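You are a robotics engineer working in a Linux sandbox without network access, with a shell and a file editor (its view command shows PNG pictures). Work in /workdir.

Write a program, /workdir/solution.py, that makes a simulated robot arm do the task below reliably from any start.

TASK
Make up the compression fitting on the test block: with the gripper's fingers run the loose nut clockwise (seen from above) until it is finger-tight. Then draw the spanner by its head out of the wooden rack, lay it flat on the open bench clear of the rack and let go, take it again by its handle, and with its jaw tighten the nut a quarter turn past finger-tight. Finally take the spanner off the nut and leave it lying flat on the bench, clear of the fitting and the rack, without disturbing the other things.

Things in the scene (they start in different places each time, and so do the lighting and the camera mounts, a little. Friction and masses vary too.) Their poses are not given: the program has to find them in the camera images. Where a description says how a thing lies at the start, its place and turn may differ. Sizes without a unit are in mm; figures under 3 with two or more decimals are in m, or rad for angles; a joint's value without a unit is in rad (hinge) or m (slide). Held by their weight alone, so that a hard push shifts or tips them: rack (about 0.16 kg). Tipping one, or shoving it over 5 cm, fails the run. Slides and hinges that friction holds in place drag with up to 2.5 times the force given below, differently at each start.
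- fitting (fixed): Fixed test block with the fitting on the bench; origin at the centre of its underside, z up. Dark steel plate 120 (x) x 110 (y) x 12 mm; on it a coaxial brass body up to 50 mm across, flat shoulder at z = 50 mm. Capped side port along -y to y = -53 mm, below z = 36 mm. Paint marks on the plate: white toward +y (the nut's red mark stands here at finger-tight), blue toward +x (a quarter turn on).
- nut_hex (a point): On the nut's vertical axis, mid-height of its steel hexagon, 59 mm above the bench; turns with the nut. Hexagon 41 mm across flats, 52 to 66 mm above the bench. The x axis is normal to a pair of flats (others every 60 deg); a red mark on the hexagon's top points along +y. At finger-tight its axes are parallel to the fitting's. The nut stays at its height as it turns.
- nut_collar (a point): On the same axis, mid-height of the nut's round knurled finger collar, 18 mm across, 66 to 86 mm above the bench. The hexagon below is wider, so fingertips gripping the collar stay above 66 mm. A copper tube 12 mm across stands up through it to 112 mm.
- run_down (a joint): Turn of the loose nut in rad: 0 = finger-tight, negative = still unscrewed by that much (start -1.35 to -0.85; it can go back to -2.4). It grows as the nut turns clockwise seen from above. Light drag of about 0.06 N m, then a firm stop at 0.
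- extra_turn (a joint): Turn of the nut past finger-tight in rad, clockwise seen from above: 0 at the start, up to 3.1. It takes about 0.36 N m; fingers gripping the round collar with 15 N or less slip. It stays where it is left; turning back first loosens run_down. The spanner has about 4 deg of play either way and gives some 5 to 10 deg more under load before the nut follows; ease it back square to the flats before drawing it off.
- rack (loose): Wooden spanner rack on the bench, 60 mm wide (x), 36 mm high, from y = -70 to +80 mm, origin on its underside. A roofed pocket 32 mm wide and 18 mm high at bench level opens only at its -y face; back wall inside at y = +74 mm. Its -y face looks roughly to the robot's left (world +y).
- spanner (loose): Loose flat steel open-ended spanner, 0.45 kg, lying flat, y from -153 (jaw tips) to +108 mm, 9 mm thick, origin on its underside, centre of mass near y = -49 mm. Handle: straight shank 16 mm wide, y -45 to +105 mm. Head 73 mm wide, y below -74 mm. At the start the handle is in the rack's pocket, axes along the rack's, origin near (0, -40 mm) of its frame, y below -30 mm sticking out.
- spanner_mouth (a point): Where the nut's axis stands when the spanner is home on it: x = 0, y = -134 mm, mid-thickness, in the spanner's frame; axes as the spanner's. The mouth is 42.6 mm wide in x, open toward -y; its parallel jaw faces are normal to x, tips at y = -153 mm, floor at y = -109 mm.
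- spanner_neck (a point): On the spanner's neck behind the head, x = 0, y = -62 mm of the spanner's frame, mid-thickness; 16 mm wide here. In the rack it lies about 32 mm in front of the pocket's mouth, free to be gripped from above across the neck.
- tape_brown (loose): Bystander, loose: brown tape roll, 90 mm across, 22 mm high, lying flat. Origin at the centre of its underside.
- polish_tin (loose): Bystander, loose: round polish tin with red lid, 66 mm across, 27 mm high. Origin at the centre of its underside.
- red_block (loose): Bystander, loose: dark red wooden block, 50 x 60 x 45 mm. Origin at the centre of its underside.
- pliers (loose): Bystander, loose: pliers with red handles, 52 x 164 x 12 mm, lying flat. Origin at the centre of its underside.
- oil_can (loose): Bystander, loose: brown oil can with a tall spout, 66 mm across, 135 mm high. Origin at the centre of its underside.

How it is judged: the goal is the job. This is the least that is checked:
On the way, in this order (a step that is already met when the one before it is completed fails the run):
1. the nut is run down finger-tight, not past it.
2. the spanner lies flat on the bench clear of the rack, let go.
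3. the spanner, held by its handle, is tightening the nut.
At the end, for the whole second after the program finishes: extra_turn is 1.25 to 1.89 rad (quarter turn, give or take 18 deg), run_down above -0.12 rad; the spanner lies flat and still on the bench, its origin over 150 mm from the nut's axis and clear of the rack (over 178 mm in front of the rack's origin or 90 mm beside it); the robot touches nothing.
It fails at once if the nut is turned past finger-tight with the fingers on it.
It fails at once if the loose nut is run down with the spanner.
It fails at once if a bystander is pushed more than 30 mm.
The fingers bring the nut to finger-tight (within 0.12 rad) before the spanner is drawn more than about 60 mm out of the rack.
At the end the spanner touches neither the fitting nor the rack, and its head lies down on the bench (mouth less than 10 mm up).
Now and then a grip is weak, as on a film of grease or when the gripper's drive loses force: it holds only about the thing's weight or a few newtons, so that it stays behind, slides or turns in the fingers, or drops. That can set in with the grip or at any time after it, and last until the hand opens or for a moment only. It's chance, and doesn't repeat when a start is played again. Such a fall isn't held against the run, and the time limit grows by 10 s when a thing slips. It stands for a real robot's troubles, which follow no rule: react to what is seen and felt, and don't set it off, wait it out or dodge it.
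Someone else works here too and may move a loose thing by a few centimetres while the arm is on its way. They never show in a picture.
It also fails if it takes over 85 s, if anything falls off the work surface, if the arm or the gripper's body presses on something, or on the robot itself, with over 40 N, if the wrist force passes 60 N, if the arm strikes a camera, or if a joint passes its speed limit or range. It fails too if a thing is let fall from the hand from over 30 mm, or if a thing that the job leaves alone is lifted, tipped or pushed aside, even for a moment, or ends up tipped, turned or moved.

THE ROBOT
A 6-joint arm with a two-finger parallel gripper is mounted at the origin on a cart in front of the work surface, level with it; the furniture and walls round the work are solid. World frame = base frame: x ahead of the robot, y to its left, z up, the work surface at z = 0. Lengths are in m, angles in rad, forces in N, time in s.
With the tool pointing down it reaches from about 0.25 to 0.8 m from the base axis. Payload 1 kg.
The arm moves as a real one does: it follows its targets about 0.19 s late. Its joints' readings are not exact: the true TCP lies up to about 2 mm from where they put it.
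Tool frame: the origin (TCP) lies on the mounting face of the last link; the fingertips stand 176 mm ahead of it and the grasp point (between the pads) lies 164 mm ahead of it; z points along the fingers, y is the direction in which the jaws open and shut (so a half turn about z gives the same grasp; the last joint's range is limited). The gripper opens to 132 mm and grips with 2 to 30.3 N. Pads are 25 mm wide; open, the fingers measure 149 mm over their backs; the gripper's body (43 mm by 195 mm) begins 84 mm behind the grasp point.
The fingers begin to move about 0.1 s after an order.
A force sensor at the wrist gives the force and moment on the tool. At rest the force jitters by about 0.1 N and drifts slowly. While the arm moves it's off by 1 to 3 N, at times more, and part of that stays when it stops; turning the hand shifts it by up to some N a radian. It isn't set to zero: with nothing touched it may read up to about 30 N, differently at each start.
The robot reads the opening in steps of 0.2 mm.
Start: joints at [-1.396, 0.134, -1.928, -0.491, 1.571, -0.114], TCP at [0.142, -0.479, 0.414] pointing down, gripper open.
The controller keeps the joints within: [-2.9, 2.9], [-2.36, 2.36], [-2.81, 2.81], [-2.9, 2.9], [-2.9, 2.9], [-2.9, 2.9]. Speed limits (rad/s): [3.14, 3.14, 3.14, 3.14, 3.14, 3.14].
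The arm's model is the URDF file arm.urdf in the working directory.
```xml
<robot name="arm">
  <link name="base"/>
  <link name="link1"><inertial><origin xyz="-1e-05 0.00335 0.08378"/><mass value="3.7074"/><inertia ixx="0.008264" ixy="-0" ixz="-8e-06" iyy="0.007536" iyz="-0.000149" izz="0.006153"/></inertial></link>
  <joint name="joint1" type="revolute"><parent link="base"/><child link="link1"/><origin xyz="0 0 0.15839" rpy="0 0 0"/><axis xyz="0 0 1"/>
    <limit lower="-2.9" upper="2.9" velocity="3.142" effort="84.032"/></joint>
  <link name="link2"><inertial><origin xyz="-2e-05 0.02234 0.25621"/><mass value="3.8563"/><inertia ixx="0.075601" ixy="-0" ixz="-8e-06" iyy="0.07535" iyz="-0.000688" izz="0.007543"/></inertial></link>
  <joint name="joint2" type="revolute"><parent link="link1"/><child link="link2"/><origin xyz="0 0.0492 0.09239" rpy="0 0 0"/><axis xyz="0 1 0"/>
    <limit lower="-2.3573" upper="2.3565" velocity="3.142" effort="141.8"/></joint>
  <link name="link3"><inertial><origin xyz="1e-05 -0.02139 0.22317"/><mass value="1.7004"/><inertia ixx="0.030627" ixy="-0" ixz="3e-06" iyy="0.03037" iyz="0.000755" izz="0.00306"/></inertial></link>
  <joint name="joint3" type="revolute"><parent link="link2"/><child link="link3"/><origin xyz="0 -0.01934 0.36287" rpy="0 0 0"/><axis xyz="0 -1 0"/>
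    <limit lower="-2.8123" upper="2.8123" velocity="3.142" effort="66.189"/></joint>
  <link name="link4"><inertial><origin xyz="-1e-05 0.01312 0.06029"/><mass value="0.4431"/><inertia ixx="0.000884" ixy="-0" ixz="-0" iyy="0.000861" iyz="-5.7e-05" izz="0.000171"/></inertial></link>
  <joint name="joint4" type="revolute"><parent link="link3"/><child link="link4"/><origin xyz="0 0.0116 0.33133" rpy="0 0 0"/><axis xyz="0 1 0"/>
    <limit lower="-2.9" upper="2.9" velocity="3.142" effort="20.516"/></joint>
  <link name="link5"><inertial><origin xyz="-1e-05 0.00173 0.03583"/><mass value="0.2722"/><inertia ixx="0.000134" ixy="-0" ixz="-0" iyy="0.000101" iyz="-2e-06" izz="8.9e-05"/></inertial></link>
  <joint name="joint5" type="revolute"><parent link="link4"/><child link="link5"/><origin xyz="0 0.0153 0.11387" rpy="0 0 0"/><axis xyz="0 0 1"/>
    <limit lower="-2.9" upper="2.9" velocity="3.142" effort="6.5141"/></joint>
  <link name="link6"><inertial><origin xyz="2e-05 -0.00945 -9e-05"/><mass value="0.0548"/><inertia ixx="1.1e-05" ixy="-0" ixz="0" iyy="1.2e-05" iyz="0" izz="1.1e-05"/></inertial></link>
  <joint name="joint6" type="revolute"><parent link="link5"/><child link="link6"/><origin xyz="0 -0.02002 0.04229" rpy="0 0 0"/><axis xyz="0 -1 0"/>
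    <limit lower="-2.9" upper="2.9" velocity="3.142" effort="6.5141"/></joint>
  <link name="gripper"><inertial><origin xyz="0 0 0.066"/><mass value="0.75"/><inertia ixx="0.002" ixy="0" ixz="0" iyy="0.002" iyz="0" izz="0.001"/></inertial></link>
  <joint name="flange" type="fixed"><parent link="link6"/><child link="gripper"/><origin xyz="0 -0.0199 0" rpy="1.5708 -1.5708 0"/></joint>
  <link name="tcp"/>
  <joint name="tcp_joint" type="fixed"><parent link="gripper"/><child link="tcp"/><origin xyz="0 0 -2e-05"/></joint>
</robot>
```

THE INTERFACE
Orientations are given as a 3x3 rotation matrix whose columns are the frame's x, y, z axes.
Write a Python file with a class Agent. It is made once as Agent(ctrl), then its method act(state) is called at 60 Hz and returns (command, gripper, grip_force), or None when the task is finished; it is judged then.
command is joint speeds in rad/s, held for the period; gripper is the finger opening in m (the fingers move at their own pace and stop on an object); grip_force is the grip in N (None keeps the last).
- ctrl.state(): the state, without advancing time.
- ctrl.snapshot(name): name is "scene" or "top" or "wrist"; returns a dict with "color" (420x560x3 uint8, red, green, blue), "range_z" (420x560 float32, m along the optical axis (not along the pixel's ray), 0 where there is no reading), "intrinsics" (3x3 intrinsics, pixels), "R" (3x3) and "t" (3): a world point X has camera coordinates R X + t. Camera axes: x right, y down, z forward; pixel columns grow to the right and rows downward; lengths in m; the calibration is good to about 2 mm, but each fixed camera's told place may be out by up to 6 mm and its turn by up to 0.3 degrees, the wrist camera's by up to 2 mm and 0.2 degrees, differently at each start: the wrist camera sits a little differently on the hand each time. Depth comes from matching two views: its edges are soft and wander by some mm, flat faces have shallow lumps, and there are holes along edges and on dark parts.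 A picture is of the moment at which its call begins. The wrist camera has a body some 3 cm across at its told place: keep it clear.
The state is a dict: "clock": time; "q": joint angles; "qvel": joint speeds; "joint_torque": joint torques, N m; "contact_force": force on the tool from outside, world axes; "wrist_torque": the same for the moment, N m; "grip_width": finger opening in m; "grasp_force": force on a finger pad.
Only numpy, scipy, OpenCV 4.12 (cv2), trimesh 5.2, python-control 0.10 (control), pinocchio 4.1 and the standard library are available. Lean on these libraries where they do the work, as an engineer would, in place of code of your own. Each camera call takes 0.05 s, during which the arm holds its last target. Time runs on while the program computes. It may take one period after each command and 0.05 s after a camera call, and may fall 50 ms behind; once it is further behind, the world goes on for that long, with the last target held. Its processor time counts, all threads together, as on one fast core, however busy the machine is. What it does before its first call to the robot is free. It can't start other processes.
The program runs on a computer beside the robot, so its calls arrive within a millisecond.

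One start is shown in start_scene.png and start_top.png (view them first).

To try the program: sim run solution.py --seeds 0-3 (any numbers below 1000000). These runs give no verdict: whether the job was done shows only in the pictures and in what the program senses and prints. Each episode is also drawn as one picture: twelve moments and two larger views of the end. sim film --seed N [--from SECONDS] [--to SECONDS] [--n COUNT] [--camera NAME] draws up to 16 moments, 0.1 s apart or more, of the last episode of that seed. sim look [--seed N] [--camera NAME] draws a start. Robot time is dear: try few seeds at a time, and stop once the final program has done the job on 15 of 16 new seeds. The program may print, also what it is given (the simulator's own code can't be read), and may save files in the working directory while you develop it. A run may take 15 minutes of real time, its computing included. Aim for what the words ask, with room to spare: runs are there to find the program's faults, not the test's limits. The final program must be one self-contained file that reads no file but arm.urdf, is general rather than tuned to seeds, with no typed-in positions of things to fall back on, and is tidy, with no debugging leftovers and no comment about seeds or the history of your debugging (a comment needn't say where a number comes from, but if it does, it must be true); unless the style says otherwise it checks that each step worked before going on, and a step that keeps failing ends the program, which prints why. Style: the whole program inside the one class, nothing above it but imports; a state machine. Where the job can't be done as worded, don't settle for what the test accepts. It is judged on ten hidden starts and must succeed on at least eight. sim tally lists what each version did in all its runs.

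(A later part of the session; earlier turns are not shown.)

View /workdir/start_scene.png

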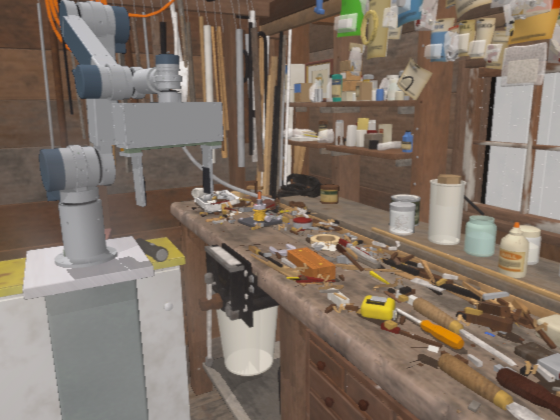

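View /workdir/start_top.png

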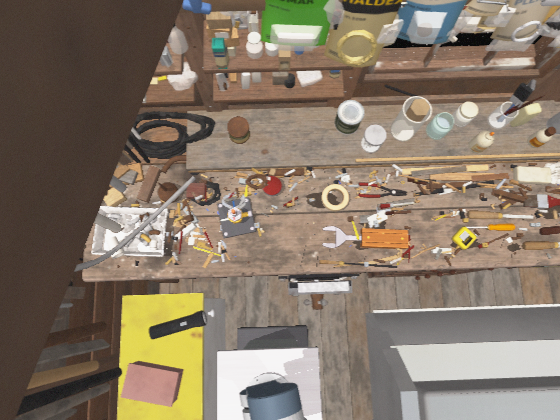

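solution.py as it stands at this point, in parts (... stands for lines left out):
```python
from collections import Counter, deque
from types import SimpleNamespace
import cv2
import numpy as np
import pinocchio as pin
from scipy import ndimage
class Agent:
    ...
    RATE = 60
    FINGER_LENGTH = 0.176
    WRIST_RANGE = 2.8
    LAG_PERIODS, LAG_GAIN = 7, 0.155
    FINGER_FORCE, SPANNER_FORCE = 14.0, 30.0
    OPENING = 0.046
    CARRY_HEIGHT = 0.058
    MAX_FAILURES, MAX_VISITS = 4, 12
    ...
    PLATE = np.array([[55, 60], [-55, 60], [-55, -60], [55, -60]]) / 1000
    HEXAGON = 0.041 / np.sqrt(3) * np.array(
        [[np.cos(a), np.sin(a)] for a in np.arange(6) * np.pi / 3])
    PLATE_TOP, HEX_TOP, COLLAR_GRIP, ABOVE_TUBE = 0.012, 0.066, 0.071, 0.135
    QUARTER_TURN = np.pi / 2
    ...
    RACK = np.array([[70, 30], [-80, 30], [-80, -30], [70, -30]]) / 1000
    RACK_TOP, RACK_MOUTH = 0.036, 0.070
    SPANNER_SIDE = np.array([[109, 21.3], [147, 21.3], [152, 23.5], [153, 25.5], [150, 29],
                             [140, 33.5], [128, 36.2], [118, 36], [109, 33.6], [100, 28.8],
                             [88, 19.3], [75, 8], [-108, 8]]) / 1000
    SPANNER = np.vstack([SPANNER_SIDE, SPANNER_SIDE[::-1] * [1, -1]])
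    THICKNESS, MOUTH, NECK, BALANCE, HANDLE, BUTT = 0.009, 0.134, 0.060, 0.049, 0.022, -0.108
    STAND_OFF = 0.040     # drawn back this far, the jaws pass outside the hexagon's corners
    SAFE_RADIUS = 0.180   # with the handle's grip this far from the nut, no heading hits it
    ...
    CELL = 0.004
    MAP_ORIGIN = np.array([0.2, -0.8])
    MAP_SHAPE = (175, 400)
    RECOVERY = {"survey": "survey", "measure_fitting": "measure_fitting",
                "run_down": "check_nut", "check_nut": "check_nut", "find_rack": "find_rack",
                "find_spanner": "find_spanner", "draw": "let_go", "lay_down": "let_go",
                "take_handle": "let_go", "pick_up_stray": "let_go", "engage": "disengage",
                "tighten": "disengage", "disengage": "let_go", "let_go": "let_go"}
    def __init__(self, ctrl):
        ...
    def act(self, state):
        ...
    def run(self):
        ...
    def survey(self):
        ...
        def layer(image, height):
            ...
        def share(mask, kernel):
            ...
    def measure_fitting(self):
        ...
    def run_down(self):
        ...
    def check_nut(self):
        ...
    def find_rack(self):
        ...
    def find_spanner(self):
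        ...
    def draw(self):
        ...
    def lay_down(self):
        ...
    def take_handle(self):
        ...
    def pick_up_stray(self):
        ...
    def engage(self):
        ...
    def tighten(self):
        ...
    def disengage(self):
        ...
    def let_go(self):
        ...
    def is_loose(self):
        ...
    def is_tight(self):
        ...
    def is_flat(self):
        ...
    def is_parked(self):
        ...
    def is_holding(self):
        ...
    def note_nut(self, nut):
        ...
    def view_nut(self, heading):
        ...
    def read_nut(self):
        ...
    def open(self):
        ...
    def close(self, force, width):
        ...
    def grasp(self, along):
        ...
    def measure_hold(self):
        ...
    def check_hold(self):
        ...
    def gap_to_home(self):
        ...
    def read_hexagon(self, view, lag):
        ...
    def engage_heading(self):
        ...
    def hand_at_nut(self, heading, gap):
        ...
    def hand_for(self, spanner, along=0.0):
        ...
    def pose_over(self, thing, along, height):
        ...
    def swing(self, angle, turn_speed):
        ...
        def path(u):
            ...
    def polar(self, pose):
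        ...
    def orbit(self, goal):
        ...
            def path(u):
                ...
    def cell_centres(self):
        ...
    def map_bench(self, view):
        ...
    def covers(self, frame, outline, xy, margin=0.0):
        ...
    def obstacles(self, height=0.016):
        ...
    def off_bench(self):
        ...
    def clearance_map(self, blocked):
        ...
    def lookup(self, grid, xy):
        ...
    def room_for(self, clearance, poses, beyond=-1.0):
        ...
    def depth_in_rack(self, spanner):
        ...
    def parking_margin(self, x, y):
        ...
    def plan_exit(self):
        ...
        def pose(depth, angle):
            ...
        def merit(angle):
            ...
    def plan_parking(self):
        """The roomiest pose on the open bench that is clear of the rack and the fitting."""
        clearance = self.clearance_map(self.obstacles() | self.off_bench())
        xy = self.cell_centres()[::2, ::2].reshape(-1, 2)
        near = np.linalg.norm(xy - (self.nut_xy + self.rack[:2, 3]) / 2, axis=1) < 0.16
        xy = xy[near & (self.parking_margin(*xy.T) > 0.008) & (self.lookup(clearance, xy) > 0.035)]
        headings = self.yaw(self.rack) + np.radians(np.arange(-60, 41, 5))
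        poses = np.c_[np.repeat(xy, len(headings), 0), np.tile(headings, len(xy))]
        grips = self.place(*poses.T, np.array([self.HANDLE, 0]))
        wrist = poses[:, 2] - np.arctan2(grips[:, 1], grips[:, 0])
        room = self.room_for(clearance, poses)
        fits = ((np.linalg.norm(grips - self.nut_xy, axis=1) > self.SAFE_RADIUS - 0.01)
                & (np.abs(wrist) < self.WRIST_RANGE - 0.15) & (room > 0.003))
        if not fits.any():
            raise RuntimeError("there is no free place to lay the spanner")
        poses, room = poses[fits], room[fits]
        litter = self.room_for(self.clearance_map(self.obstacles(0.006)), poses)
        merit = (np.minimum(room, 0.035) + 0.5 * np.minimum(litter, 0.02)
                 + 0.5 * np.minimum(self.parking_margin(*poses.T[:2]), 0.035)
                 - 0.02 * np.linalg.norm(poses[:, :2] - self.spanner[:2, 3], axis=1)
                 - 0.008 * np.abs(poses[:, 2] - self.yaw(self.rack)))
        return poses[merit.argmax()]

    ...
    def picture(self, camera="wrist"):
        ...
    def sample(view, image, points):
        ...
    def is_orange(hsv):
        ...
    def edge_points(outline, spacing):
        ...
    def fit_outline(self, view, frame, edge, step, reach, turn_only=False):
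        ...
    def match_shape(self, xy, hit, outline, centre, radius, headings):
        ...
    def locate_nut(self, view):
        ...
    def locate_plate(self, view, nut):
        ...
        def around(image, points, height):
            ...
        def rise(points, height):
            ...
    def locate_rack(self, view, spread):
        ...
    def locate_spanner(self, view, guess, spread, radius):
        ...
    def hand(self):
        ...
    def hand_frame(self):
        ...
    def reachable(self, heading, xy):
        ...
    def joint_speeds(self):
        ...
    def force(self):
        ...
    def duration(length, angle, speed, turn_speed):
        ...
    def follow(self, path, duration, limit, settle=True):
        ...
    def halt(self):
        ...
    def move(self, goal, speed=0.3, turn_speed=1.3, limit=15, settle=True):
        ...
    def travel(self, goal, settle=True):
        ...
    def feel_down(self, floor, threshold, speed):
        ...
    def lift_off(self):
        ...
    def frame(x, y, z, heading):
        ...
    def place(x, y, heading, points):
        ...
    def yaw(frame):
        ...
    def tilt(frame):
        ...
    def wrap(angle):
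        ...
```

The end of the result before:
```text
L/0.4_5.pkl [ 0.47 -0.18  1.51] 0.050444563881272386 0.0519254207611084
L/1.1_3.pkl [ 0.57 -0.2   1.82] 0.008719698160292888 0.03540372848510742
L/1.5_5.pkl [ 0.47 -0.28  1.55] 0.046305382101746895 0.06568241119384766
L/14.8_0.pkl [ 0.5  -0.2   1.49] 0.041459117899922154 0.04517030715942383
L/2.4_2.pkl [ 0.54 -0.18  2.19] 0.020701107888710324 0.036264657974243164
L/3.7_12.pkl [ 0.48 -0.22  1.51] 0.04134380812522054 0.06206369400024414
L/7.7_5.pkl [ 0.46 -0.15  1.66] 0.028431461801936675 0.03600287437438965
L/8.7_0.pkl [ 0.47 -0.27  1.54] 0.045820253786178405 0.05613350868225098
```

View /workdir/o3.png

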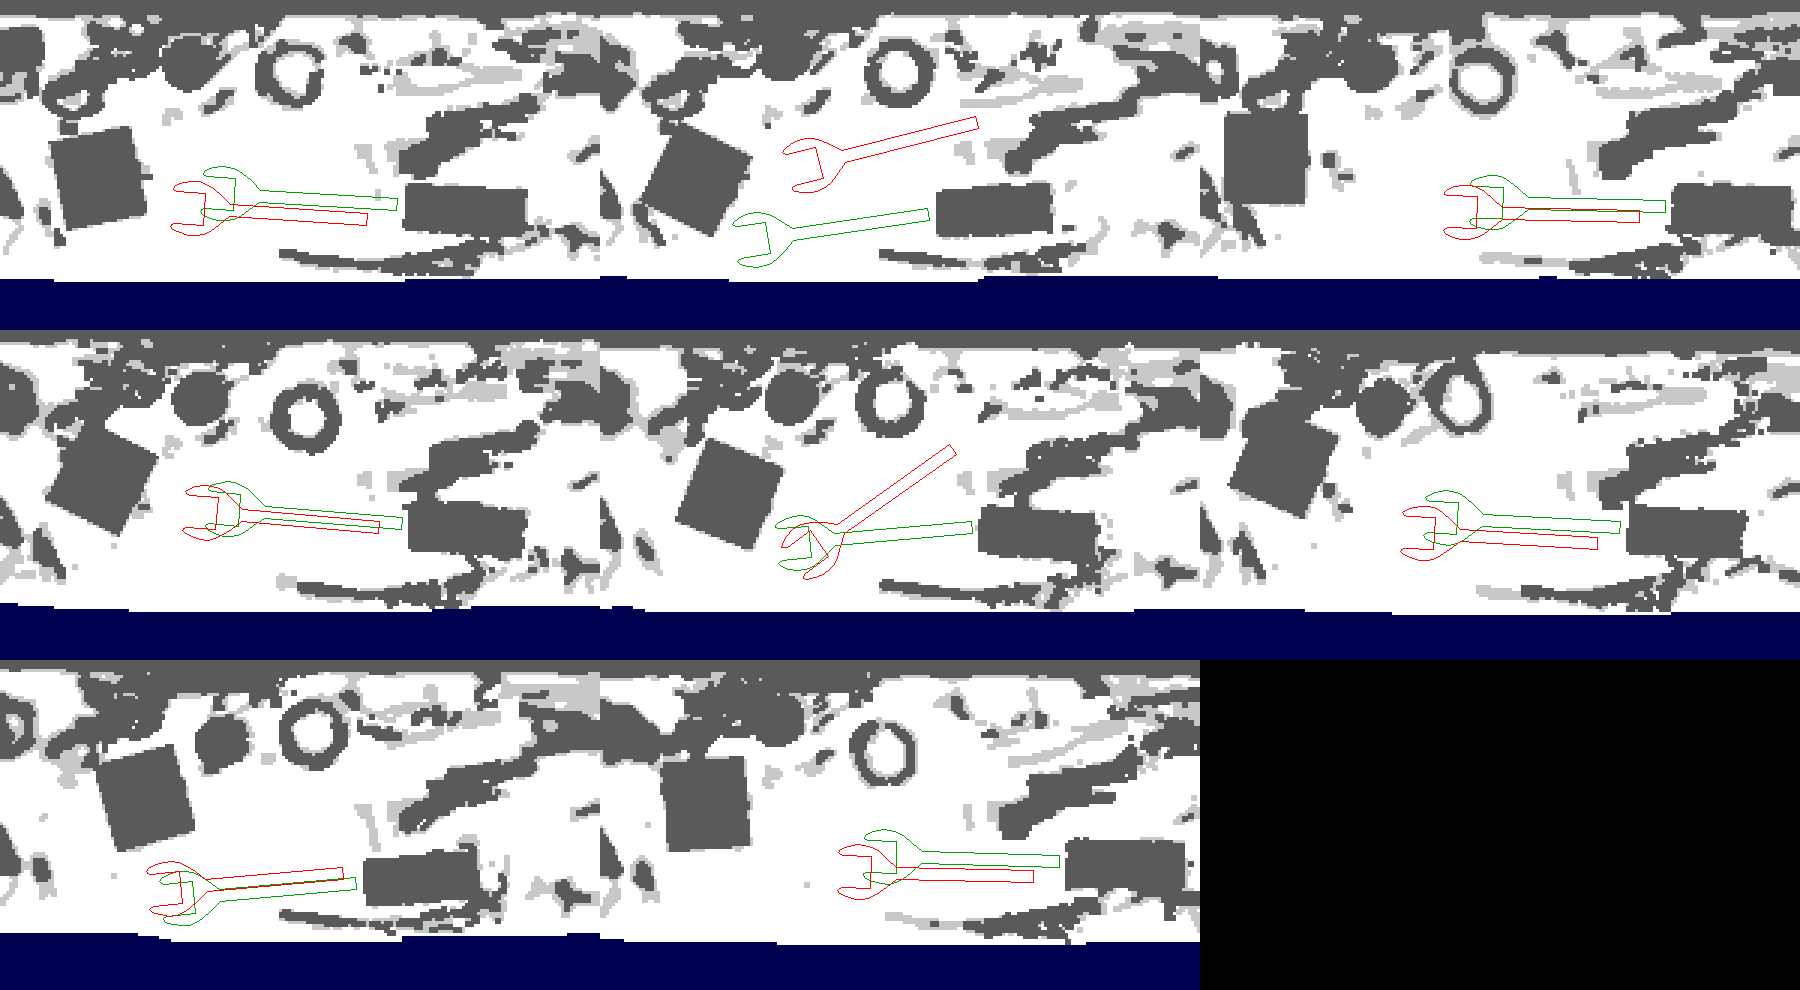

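```bash
cd /workdir; sed -i 's/self.parking_margin(\*xy.T) > 0.008/self.parking_margin(*xy.T) > 0.012/' solution.py; cat > go.sh <<'E'
cat solution.py wrap.txt $2 > dbg.py; sim run dbg.py --seeds $1 | grep -v 'drawn\|printed:' | python3 -c "
import sys,re
o=''
for l in sys.stdin:
    m=re.match(r' *([0-9.]+) > (\w+)',l)
    if m:o+=f' [{m[1]} {m[2]}]'
    elif 'hex' in l:o+=' hex('+' '.join(l.split()[3::2])+')'
    elif ' nut [' in l:o+=' turn='+l.split('turn')[1].split()[0]
    elif 'park' in l and 'touch' in l:o+=' park'+l.split('park')[1].split('touch')[0]
    else:o+='\n'+re.sub(r'\(forces.*limit\)','',l.rstrip())
print(o)"
E
bash go.sh 10-17
```

```text

seed 10: ran (47.2 s, 0.1 s of it while the program computed)
  peaks : {'wrist_N': 16.97, 'joint_speed': 0.78}
    tag 10.4_3 [0.0 survey] [0.0 measure_fitting] turn=-60.5 [4.5 run_down] turn=-0.9 [10.3 find_rack] [12.3 find_spanner] [13.4 draw] [19.8 lay_down] park [ 0.488 -0.192  1.3  ]  [21.5 let_go] [22.6 find_spanner] [23.9 take_handle] [28.3 engage] [32.2 tighten] hex(6.9 91.8) [36.0 disengage] hex(7.4 91.3) hex(-0.4 92.3) [38.3 lay_down] park [ 0.496 -0.184  1.3  ]  [41.7 let_go] [43.0 find_spanner] [44.3 check_nut] turn=91.8
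    Done: the nut is 92 deg past finger-tight and the spanner lies clear.
    end 45.85 spanner [496.4, -184.7, 7.7, 74.1, -0.1, 0.2] rack [493.0, -502.5, 34.6, 94.5, 0.0, 0.0] margin 0.112
seed 11: ran (53.23 s, 0.07 s of it while the program computed)
  peaks : {'wrist_N': 21.34, 'joint_speed': 0.78}
    tag 6.1_8 [0.0 survey] [0.0 measure_fitting] turn=-58.7 [4.2 run_down] turn=-0.7 [10.1 find_rack] [11.7 find_spanner] [12.8 draw] [19.1 lay_down] park [ 0.464 -0.192  1.761]  [20.1 let_go] [21.1 find_spanner] [22.5 take_handle]
    27.0 s, take_handle: the spanner has slipped: 0 mm along, 5 deg off level [27.0 let_go] [28.5 find_spanner] [29.9 take_handle] [34.4 engage] [38.8 tighten] hex(7.3 91.2) [42.6 disengage] hex(6.8 91.6) hex(1.3 91.0) [44.9 lay_down] park [ 0.464 -0.192  1.674]  [47.6 let_go] [48.9 find_spanner] [50.3 check_nut] turn=90.4
    Done: the nut is 90 deg past finger-tight and the spanner lies clear.
    end 51.8167 spanner [465.1, -192.8, 7.7, 95.7, -0.1, -0.0] rack [481.4, -405.3, 34.6, 85.9, 0.0, 0.0] margin 0.033
seed 12: ran (46.78 s)
  peaks : {'wrist_N': 17.84, 'joint_speed': 0.78}
    tag 3.4_4 [0.0 survey] [0.0 measure_fitting] turn=-73.7 [4.3 run_down] turn=-0.6 [10.6 find_rack] [12.2 find_spanner] [13.2 draw] [19.8 lay_down] park [ 0.472 -0.232  1.495]  [20.7 let_go] [21.7 find_spanner] [23.1 take_handle] [27.8 engage] [31.8 tighten] hex(6.5 92.1) [35.6 disengage] hex(6.6 92.0) hex(0.0 92.2) [37.9 lay_down] park [ 0.472 -0.232  1.495]  [41.4 let_go] [42.6 find_spanner] [43.9 check_nut] turn=93.7
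    Done: the nut is 94 deg past finger-tight and the spanner lies clear.
    end 45.4333 spanner [472.2, -233.2, 9.5, 85.3, -0.1, -0.0] rack [485.7, -457.6, 36.3, 85.7, 0.0, 0.0] margin 0.045
seed 13: ran (47.93 s)
  peaks : {'wrist_N': 18.88, 'joint_speed': 0.79}
    tag 6.7_3 [0.0 survey] [0.0 measure_fitting] turn=-76.4 [4.6 run_down] turn=-1.2 [10.9 find_rack] [12.3 find_spanner] [13.4 draw] [20.3 lay_down] park [ 0.472 -0.08   1.658]  [21.4 let_go] [22.4 find_spanner] [23.8 take_handle] [28.7 engage] [32.7 tighten] hex(6.3 92.2) [36.5 disengage] hex(6.7 91.8) hex(0.1 92.2) [38.9 lay_down] park [ 0.464 -0.072  1.658]  [42.3 let_go] [43.6 find_spanner] [44.9 check_nut] turn=92.0
    Done: the nut is 92 deg past finger-tight and the spanner lies clear.
    end 46.5833 spanner [465.1, -72.5, 9.4, 94.8, 0.0, -0.2] rack [492.3, -300.9, 36.8, 85.0, 0.0, 0.0] margin 0.047
seed 14: ran (49.15 s)
  peaks : {'wrist_N': 16.16, 'joint_speed': 0.78}
    tag 2.9_7 [0.0 survey] [0.0 measure_fitting] turn=-59.8 [4.3 run_down] turn=0.1 [10.1 find_rack] [11.4 find_spanner] [12.6 draw] [19.0 lay_down] park [ 0.584 -0.248  1.796]  [21.5 let_go] [22.8 find_spanner] [24.1 take_handle] [28.9 engage] [33.4 tighten] hex(7.0 91.7) [37.1 disengage] hex(7.4 91.4) hex(-0.7 92.4) [39.4 lay_down] park [ 0.584 -0.248  1.796]  [43.7 let_go] [45.0 find_spanner] [46.2 check_nut] turn=91.8
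    Done: the nut is 92 deg past finger-tight and the spanner lies clear.
    end 47.8 spanner [583.7, -249.3, 8.8, 102.6, -0.1, 0.1] rack [483.6, -340.7, 35.8, 92.9, 0.0, 0.0] margin 0.015
seed 15: ran (47.68 s, 0.05 s of it while the program computed)
  peaks : {'wrist_N': 16.97, 'joint_speed': 0.79}
    tag 4.8_2 [0.0 survey] [0.0 measure_fitting] turn=-61.6 [4.7 run_down] turn=-0.7 [10.5 find_rack] [12.3 find_spanner] [13.3 draw] [20.0 lay_down] park [ 0.464 -0.184  1.556]  [21.1 let_go] [22.1 find_spanner] [23.4 take_handle] [28.4 engage] [32.6 tighten] hex(5.9 93.0) [36.4 disengage] hex(6.1 92.9) hex(0.7 92.4) [38.6 lay_down] park [ 0.456 -0.056  1.556]  [41.9 let_go] [43.2 find_spanner] [44.5 check_nut] turn=92.3
    Done: the nut is 92 deg past finger-tight and the spanner lies clear.
    end 46.3333 spanner [457.2, -57.0, 11.0, 88.9, -0.3, 0.2] rack [490.9, -427.3, 37.7, 89.1, 0.0, 0.0] margin 0.071
seed 16: ran (47.68 s)
  peaks : {'wrist_N': 18.91, 'joint_speed': 0.78}
    tag 6.4_6 [0.0 survey] [0.0 measure_fitting] turn=-73.0 [4.5 run_down] turn=-0.9 [10.7 find_rack] [12.4 find_spanner] [13.5 draw] [20.2 lay_down] park [ 0.488 -0.16   1.826]  [21.1 let_go] [22.0 find_spanner] [23.4 take_handle] [28.2 engage] [32.3 tighten] hex(8.9 89.2) [36.1 disengage] hex(9.3 88.9) hex(-1.6 91.5) [38.5 lay_down] park [ 0.488 -0.16   1.826]  [42.0 let_go] [43.3 find_spanner] [44.7 check_nut] turn=92.2
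    Done: the nut is 92 deg past finger-tight and the spanner lies clear.
    end 46.3333 spanner [488.5, -161.0, 10.6, 104.2, -0.2, 0.7] rack [474.7, -380.9, 37.4, 94.6, 0.0, 0.0] margin 0.04
seed 17: ran (47.78 s, 0.06 s of it while the program computed)
  peaks : {'wrist_N': 17.41, 'joint_speed': 0.79}
    tag 4.5_13 [0.0 survey] [0.0 measure_fitting] turn=-75.2 [4.5 run_down] turn=0.3 [10.8 find_rack] [12.6 find_spanner] [13.7 draw] [20.3 lay_down] park [ 0.464 -0.184  1.602]  [21.4 let_go] [22.4 find_spanner] [23.8 take_handle] [28.7 engage] [33.0 tighten] hex(8.0 90.4) [36.7 disengage] hex(8.2 90.2) hex(-0.3 91.0) [39.1 lay_down] park [ 0.464 -0.168  1.602]  [42.1 let_go] [43.4 find_spanner] [44.8 check_nut] turn=91.8
    Done: the nut is 92 deg past finger-tight and the spanner lies clear.
    end 46.425 spanner [464.7, -169.0, 10.6, 91.3, -0.1, -0.3] rack [497.9, -431.0, 37.6, 91.8, 0.0, 0.0] margin 0.085
8 run
```

```bash
cd /workdir; python3 - <<'E'
s=open('wrap.txt').read()
s=s.replace("        if r is None:\n            print('end'","        if r is None:\n            s.ctrl.snapshot('top')\n            print('end'")
open('wrap.txt','w').write(s)
E
cat > inj.txt <<'E'
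SC={'10.4_3':('draw',0,2.0,1),'3.4_4':('engage',1.2,2.0,1),'6.7_3':('tighten',1.5,2.0,1),'2.9_7':('lay_down',0.5,2.0,2),'4.8_2':('run_down',0,2.0,1),'6.4_6':('engage',3.2,4.0,1)}
def HOOK(s,r):
    name,dt,F,nth=SC[s.tag];h=s.__dict__.setdefault('h',dict(n=0,prev='',t0=None,on=False,done=False,closed=False))
    if s.name!=h['prev'] and s.name==name:
        h['n']+=1
        if h['n']==nth:h['t0']=s.state['clock']
    h['prev']=s.name
    if h['t0'] is not None and not h['done'] and s.state['clock']>=h['t0']+dt:
        if r[1]<.01:
            if not h['on']:s.say('WEAK',name,F)
            h['on']=True;return r[0],r[1],F
        if h['on']:h['done']=True
    return r
E
bash go.sh 10,12,13,14,15,16 inj.txt
```

```text

seed 10: ran (53.87 s, 0.05 s of it while the program computed)
  peaks : {'wrist_N': 18.53, 'joint_speed': 0.78}
    tag 10.4_3 [0.0 survey] [0.0 measure_fitting] turn=-60.5 [4.5 run_down] turn=-0.9 [10.3 find_rack] [12.3 find_spanner] [13.4 draw]
    16.9 WEAK draw 2.0
    20.0 s, draw: the spanner has dropped [20.0 let_go] [20.3 find_spanner] [21.6 draw] [26.6 lay_down] park [ 0.472 -0.248  1.562]  [27.7 let_go] [28.8 find_spanner] [30.1 take_handle] [34.6 engage] [38.8 tighten] hex(6.1 92.2) [42.5 disengage] hex(7.3 91.0) hex(0.2 91.4) [44.9 lay_down] park [ 0.472 -0.176  1.649]  [48.3 let_go] [49.5 find_spanner] [50.8 check_nut] turn=91.4
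    Done: the nut is 91 deg past finger-tight and the spanner lies clear.
    end 52.4667 spanner [473.0, -176.9, 7.7, 94.3, -0.2, 0.6] rack [493.0, -502.5, 34.6, 94.5, 0.0, 0.0] margin 0.114
seed 12: ran (56.98 s)
  peaks : {'wrist_N': 18.59, 'joint_speed': 0.78}
    tag 3.4_4 [0.0 survey] [0.0 measure_fitting] turn=-73.7 [4.3 run_down] turn=-0.6 [10.6 find_rack] [12.2 find_spanner] [13.2 draw] [19.8 lay_down] park [ 0.472 -0.232  1.495]  [20.7 let_go] [21.7 find_spanner] [23.1 take_handle] [27.8 engage]
    29.0 WEAK engage 2.0
    29.3 s, engage: the spanner has slipped: 2 mm along, 22 deg off level [29.3 disengage] [29.3 lay_down] park [ 0.472 -0.232  1.495]  [31.1 let_go] [31.9 find_spanner] [33.2 take_handle] [38.0 engage] [42.0 tighten] hex(6.4 92.2) [45.8 disengage] hex(5.9 92.6) hex(0.7 92.1) [48.0 lay_down] park [ 0.464 -0.224  1.495]  [51.4 let_go] [52.7 find_spanner] [54.0 check_nut] turn=93.5
    Done: the nut is 94 deg past finger-tight and the spanner lies clear.
    end 55.5833 spanner [464.1, -224.9, 9.5, 85.2, -0.1, 0.1] rack [485.7, -457.6, 36.3, 85.7, 0.0, 0.0] margin 0.052
seed 13: stopped at 71.52 s: the program stopped with an error, or used up its computing time (71.52 s)
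  peaks : {'wrist_N': 22.31, 'joint_speed': 0.79}
    Traceback (most recent call last):
      File "/workdir/dbg.py", line 1017, in act
        pickle.dump(dict(log=s.log,pics=s.pics,relief=s.relief),open(f'/workdir/L/{s.tag}.pkl','wb'))
        ~~~~~~~~~~~^^^^^^^^^^^^^^^^^^^^^^^^^^^^^^^^^^^^^^^^^^^^^^^^^^^^^^^^^^^^^^^^^^^^^^^^^^^^^^^^^^
    OSError: [Errno 27] File too large
    tag 6.7_3 [0.0 survey] [0.0 measure_fitting] turn=-76.4 [4.6 run_down] turn=-1.2 [10.9 find_rack] [12.3 find_spanner] [13.4 draw] [20.3 lay_down] park [ 0.472 -0.08   1.658]  [21.4 let_go] [22.4 find_spanner] [23.8 take_handle] [28.7 engage] [32.7 tighten]
    34.2 WEAK tighten 2.0
    35.6 s, tighten: the spanner has dropped [35.6 disengage]
    35.6 s, disengage: the hand is empty [35.6 let_go] [35.9 find_spanner] [36.9 pick_up_stray] [41.6 disengage] [41.6 lay_down] park [ 0.52  -0.088  2.182]  [45.4 let_go] [46.5 find_spanner] [47.8 check_nut] turn=54.0 [49.5 find_spanner] [51.0 take_handle] [55.7 engage] [60.1 tighten] hex(6.1 92.5) [62.2 disengage] hex(5.4 93.2) hex(0.7 93.1) [64.5 lay_down] park [ 0.464 -0.072  1.658]  [66.9 let_go] [68.3 find_spanner] [69.7 check_nut] turn=92.0
    Done: the nut is 92 deg past finger-tight and the spanner lies clear.
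    end 71.4167 spanner [465.2, -72.1, 9.4, 94.7, 0.0, -0.0] rack [492.3, -300.9, 36.8, 85.0, 0.0, 0.0] margin 0.048
seed 14: ran (56.15 s)
  peaks : {'wrist_N': 16.16, 'joint_speed': 0.78}
    tag 2.9_7 [0.0 survey] [0.0 measure_fitting] turn=-59.8 [4.3 run_down] turn=0.1 [10.1 find_rack] [11.4 find_spanner] [12.6 draw] [19.0 lay_down] park [ 0.584 -0.248  1.796]  [21.5 let_go] [22.8 find_spanner] [24.1 take_handle] [28.9 engage] [33.4 tighten] hex(7.0 91.7) [37.1 disengage] hex(7.4 91.4) hex(-0.7 92.4) [39.4 lay_down] park [ 0.584 -0.248  1.796] 
    39.9 WEAK lay_down 2.0
    40.4 s, lay_down: the spanner has dropped [40.4 let_go] [40.8 find_spanner] [41.7 pick_up_stray] [46.0 disengage] [46.0 lay_down] park [ 0.584 -0.248  1.796]  [50.6 let_go] [52.0 find_spanner] [53.2 check_nut] turn=92.2
    Done: the nut is 92 deg past finger-tight and the spanner lies clear.
    end 54.75 spanner [584.3, -247.7, 8.9, 102.9, -0.1, -0.1] rack [483.6, -340.7, 35.8, 92.9, 0.0, 0.0] margin 0.015
seed 15: ran (54.25 s, 0.07 s of it while the program computed)
  peaks : {'wrist_N': 17.4, 'joint_speed': 0.79}
    tag 4.8_2 [0.0 survey] [0.0 measure_fitting] turn=-61.6 [4.7 run_down]
    6.2 WEAK run_down 2.0 turn=-62.8
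    10.4 s, run_down: the nut is still 1.10 rad short of finger-tight [10.4 check_nut] turn=-63.5 [10.9 run_down] turn=-0.3 [16.8 find_rack] [18.6 find_spanner] [19.7 draw] [26.4 lay_down] park [ 0.472 -0.208  1.555]  [27.3 let_go] [28.3 find_spanner] [29.7 take_handle] [34.8 engage] [38.9 tighten] hex(6.8 92.0) [42.7 disengage] hex(6.2 92.6) hex(-0.0 93.0) [45.0 lay_down] park [ 0.464 -0.184  1.555]  [48.5 let_go] [49.7 find_spanner] [51.1 check_nut] turn=91.9
    Done: the nut is 92 deg past finger-tight and the spanner lies clear.
    end 52.85 spanner [464.6, -185.4, 10.9, 88.8, -0.2, -0.0] rack [491.0, -427.4, 37.7, 89.1, 0.0, 0.0] margin 0.064
seed 16: ran (65.95 s)
  peaks : {'wrist_N': 21.13, 'joint_speed': 0.78}
    tag 6.4_6 [0.0 survey] [0.0 measure_fitting] turn=-73.0 [4.5 run_down] turn=-0.9 [10.7 find_rack] [12.4 find_spanner] [13.5 draw] [20.2 lay_down] park [ 0.488 -0.16   1.826]  [21.1 let_go] [22.0 find_spanner] [23.4 take_handle] [28.3 engage]
    31.5 WEAK engage 4.0
    32.3 s, engage: the spanner has slipped: 0 mm along, 3 deg off level [32.3 disengage] hex(0.5 -1.4) [34.0 lay_down] park [ 0.488 -0.16   1.826]  [36.3 let_go] [37.3 find_spanner] [38.6 check_nut] turn=-2.5 [40.3 find_spanner] [41.9 take_handle] [46.7 engage] [50.8 tighten] hex(7.9 89.8) [54.6 disengage] hex(8.4 89.4) hex(1.2 89.5) [57.0 lay_down] park [ 0.488 -0.16   1.826]  [60.4 let_go] [61.5 find_spanner] [62.8 check_nut] turn=88.9
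    Done: the nut is 89 deg past finger-tight and the spanner lies clear.
    end 64.55 spanner [489.4, -161.0, 10.7, 104.4, -0.2, 0.4] rack [474.7, -380.9, 37.4, 94.6, 0.0, 0.0] margin 0.04
6 run
```

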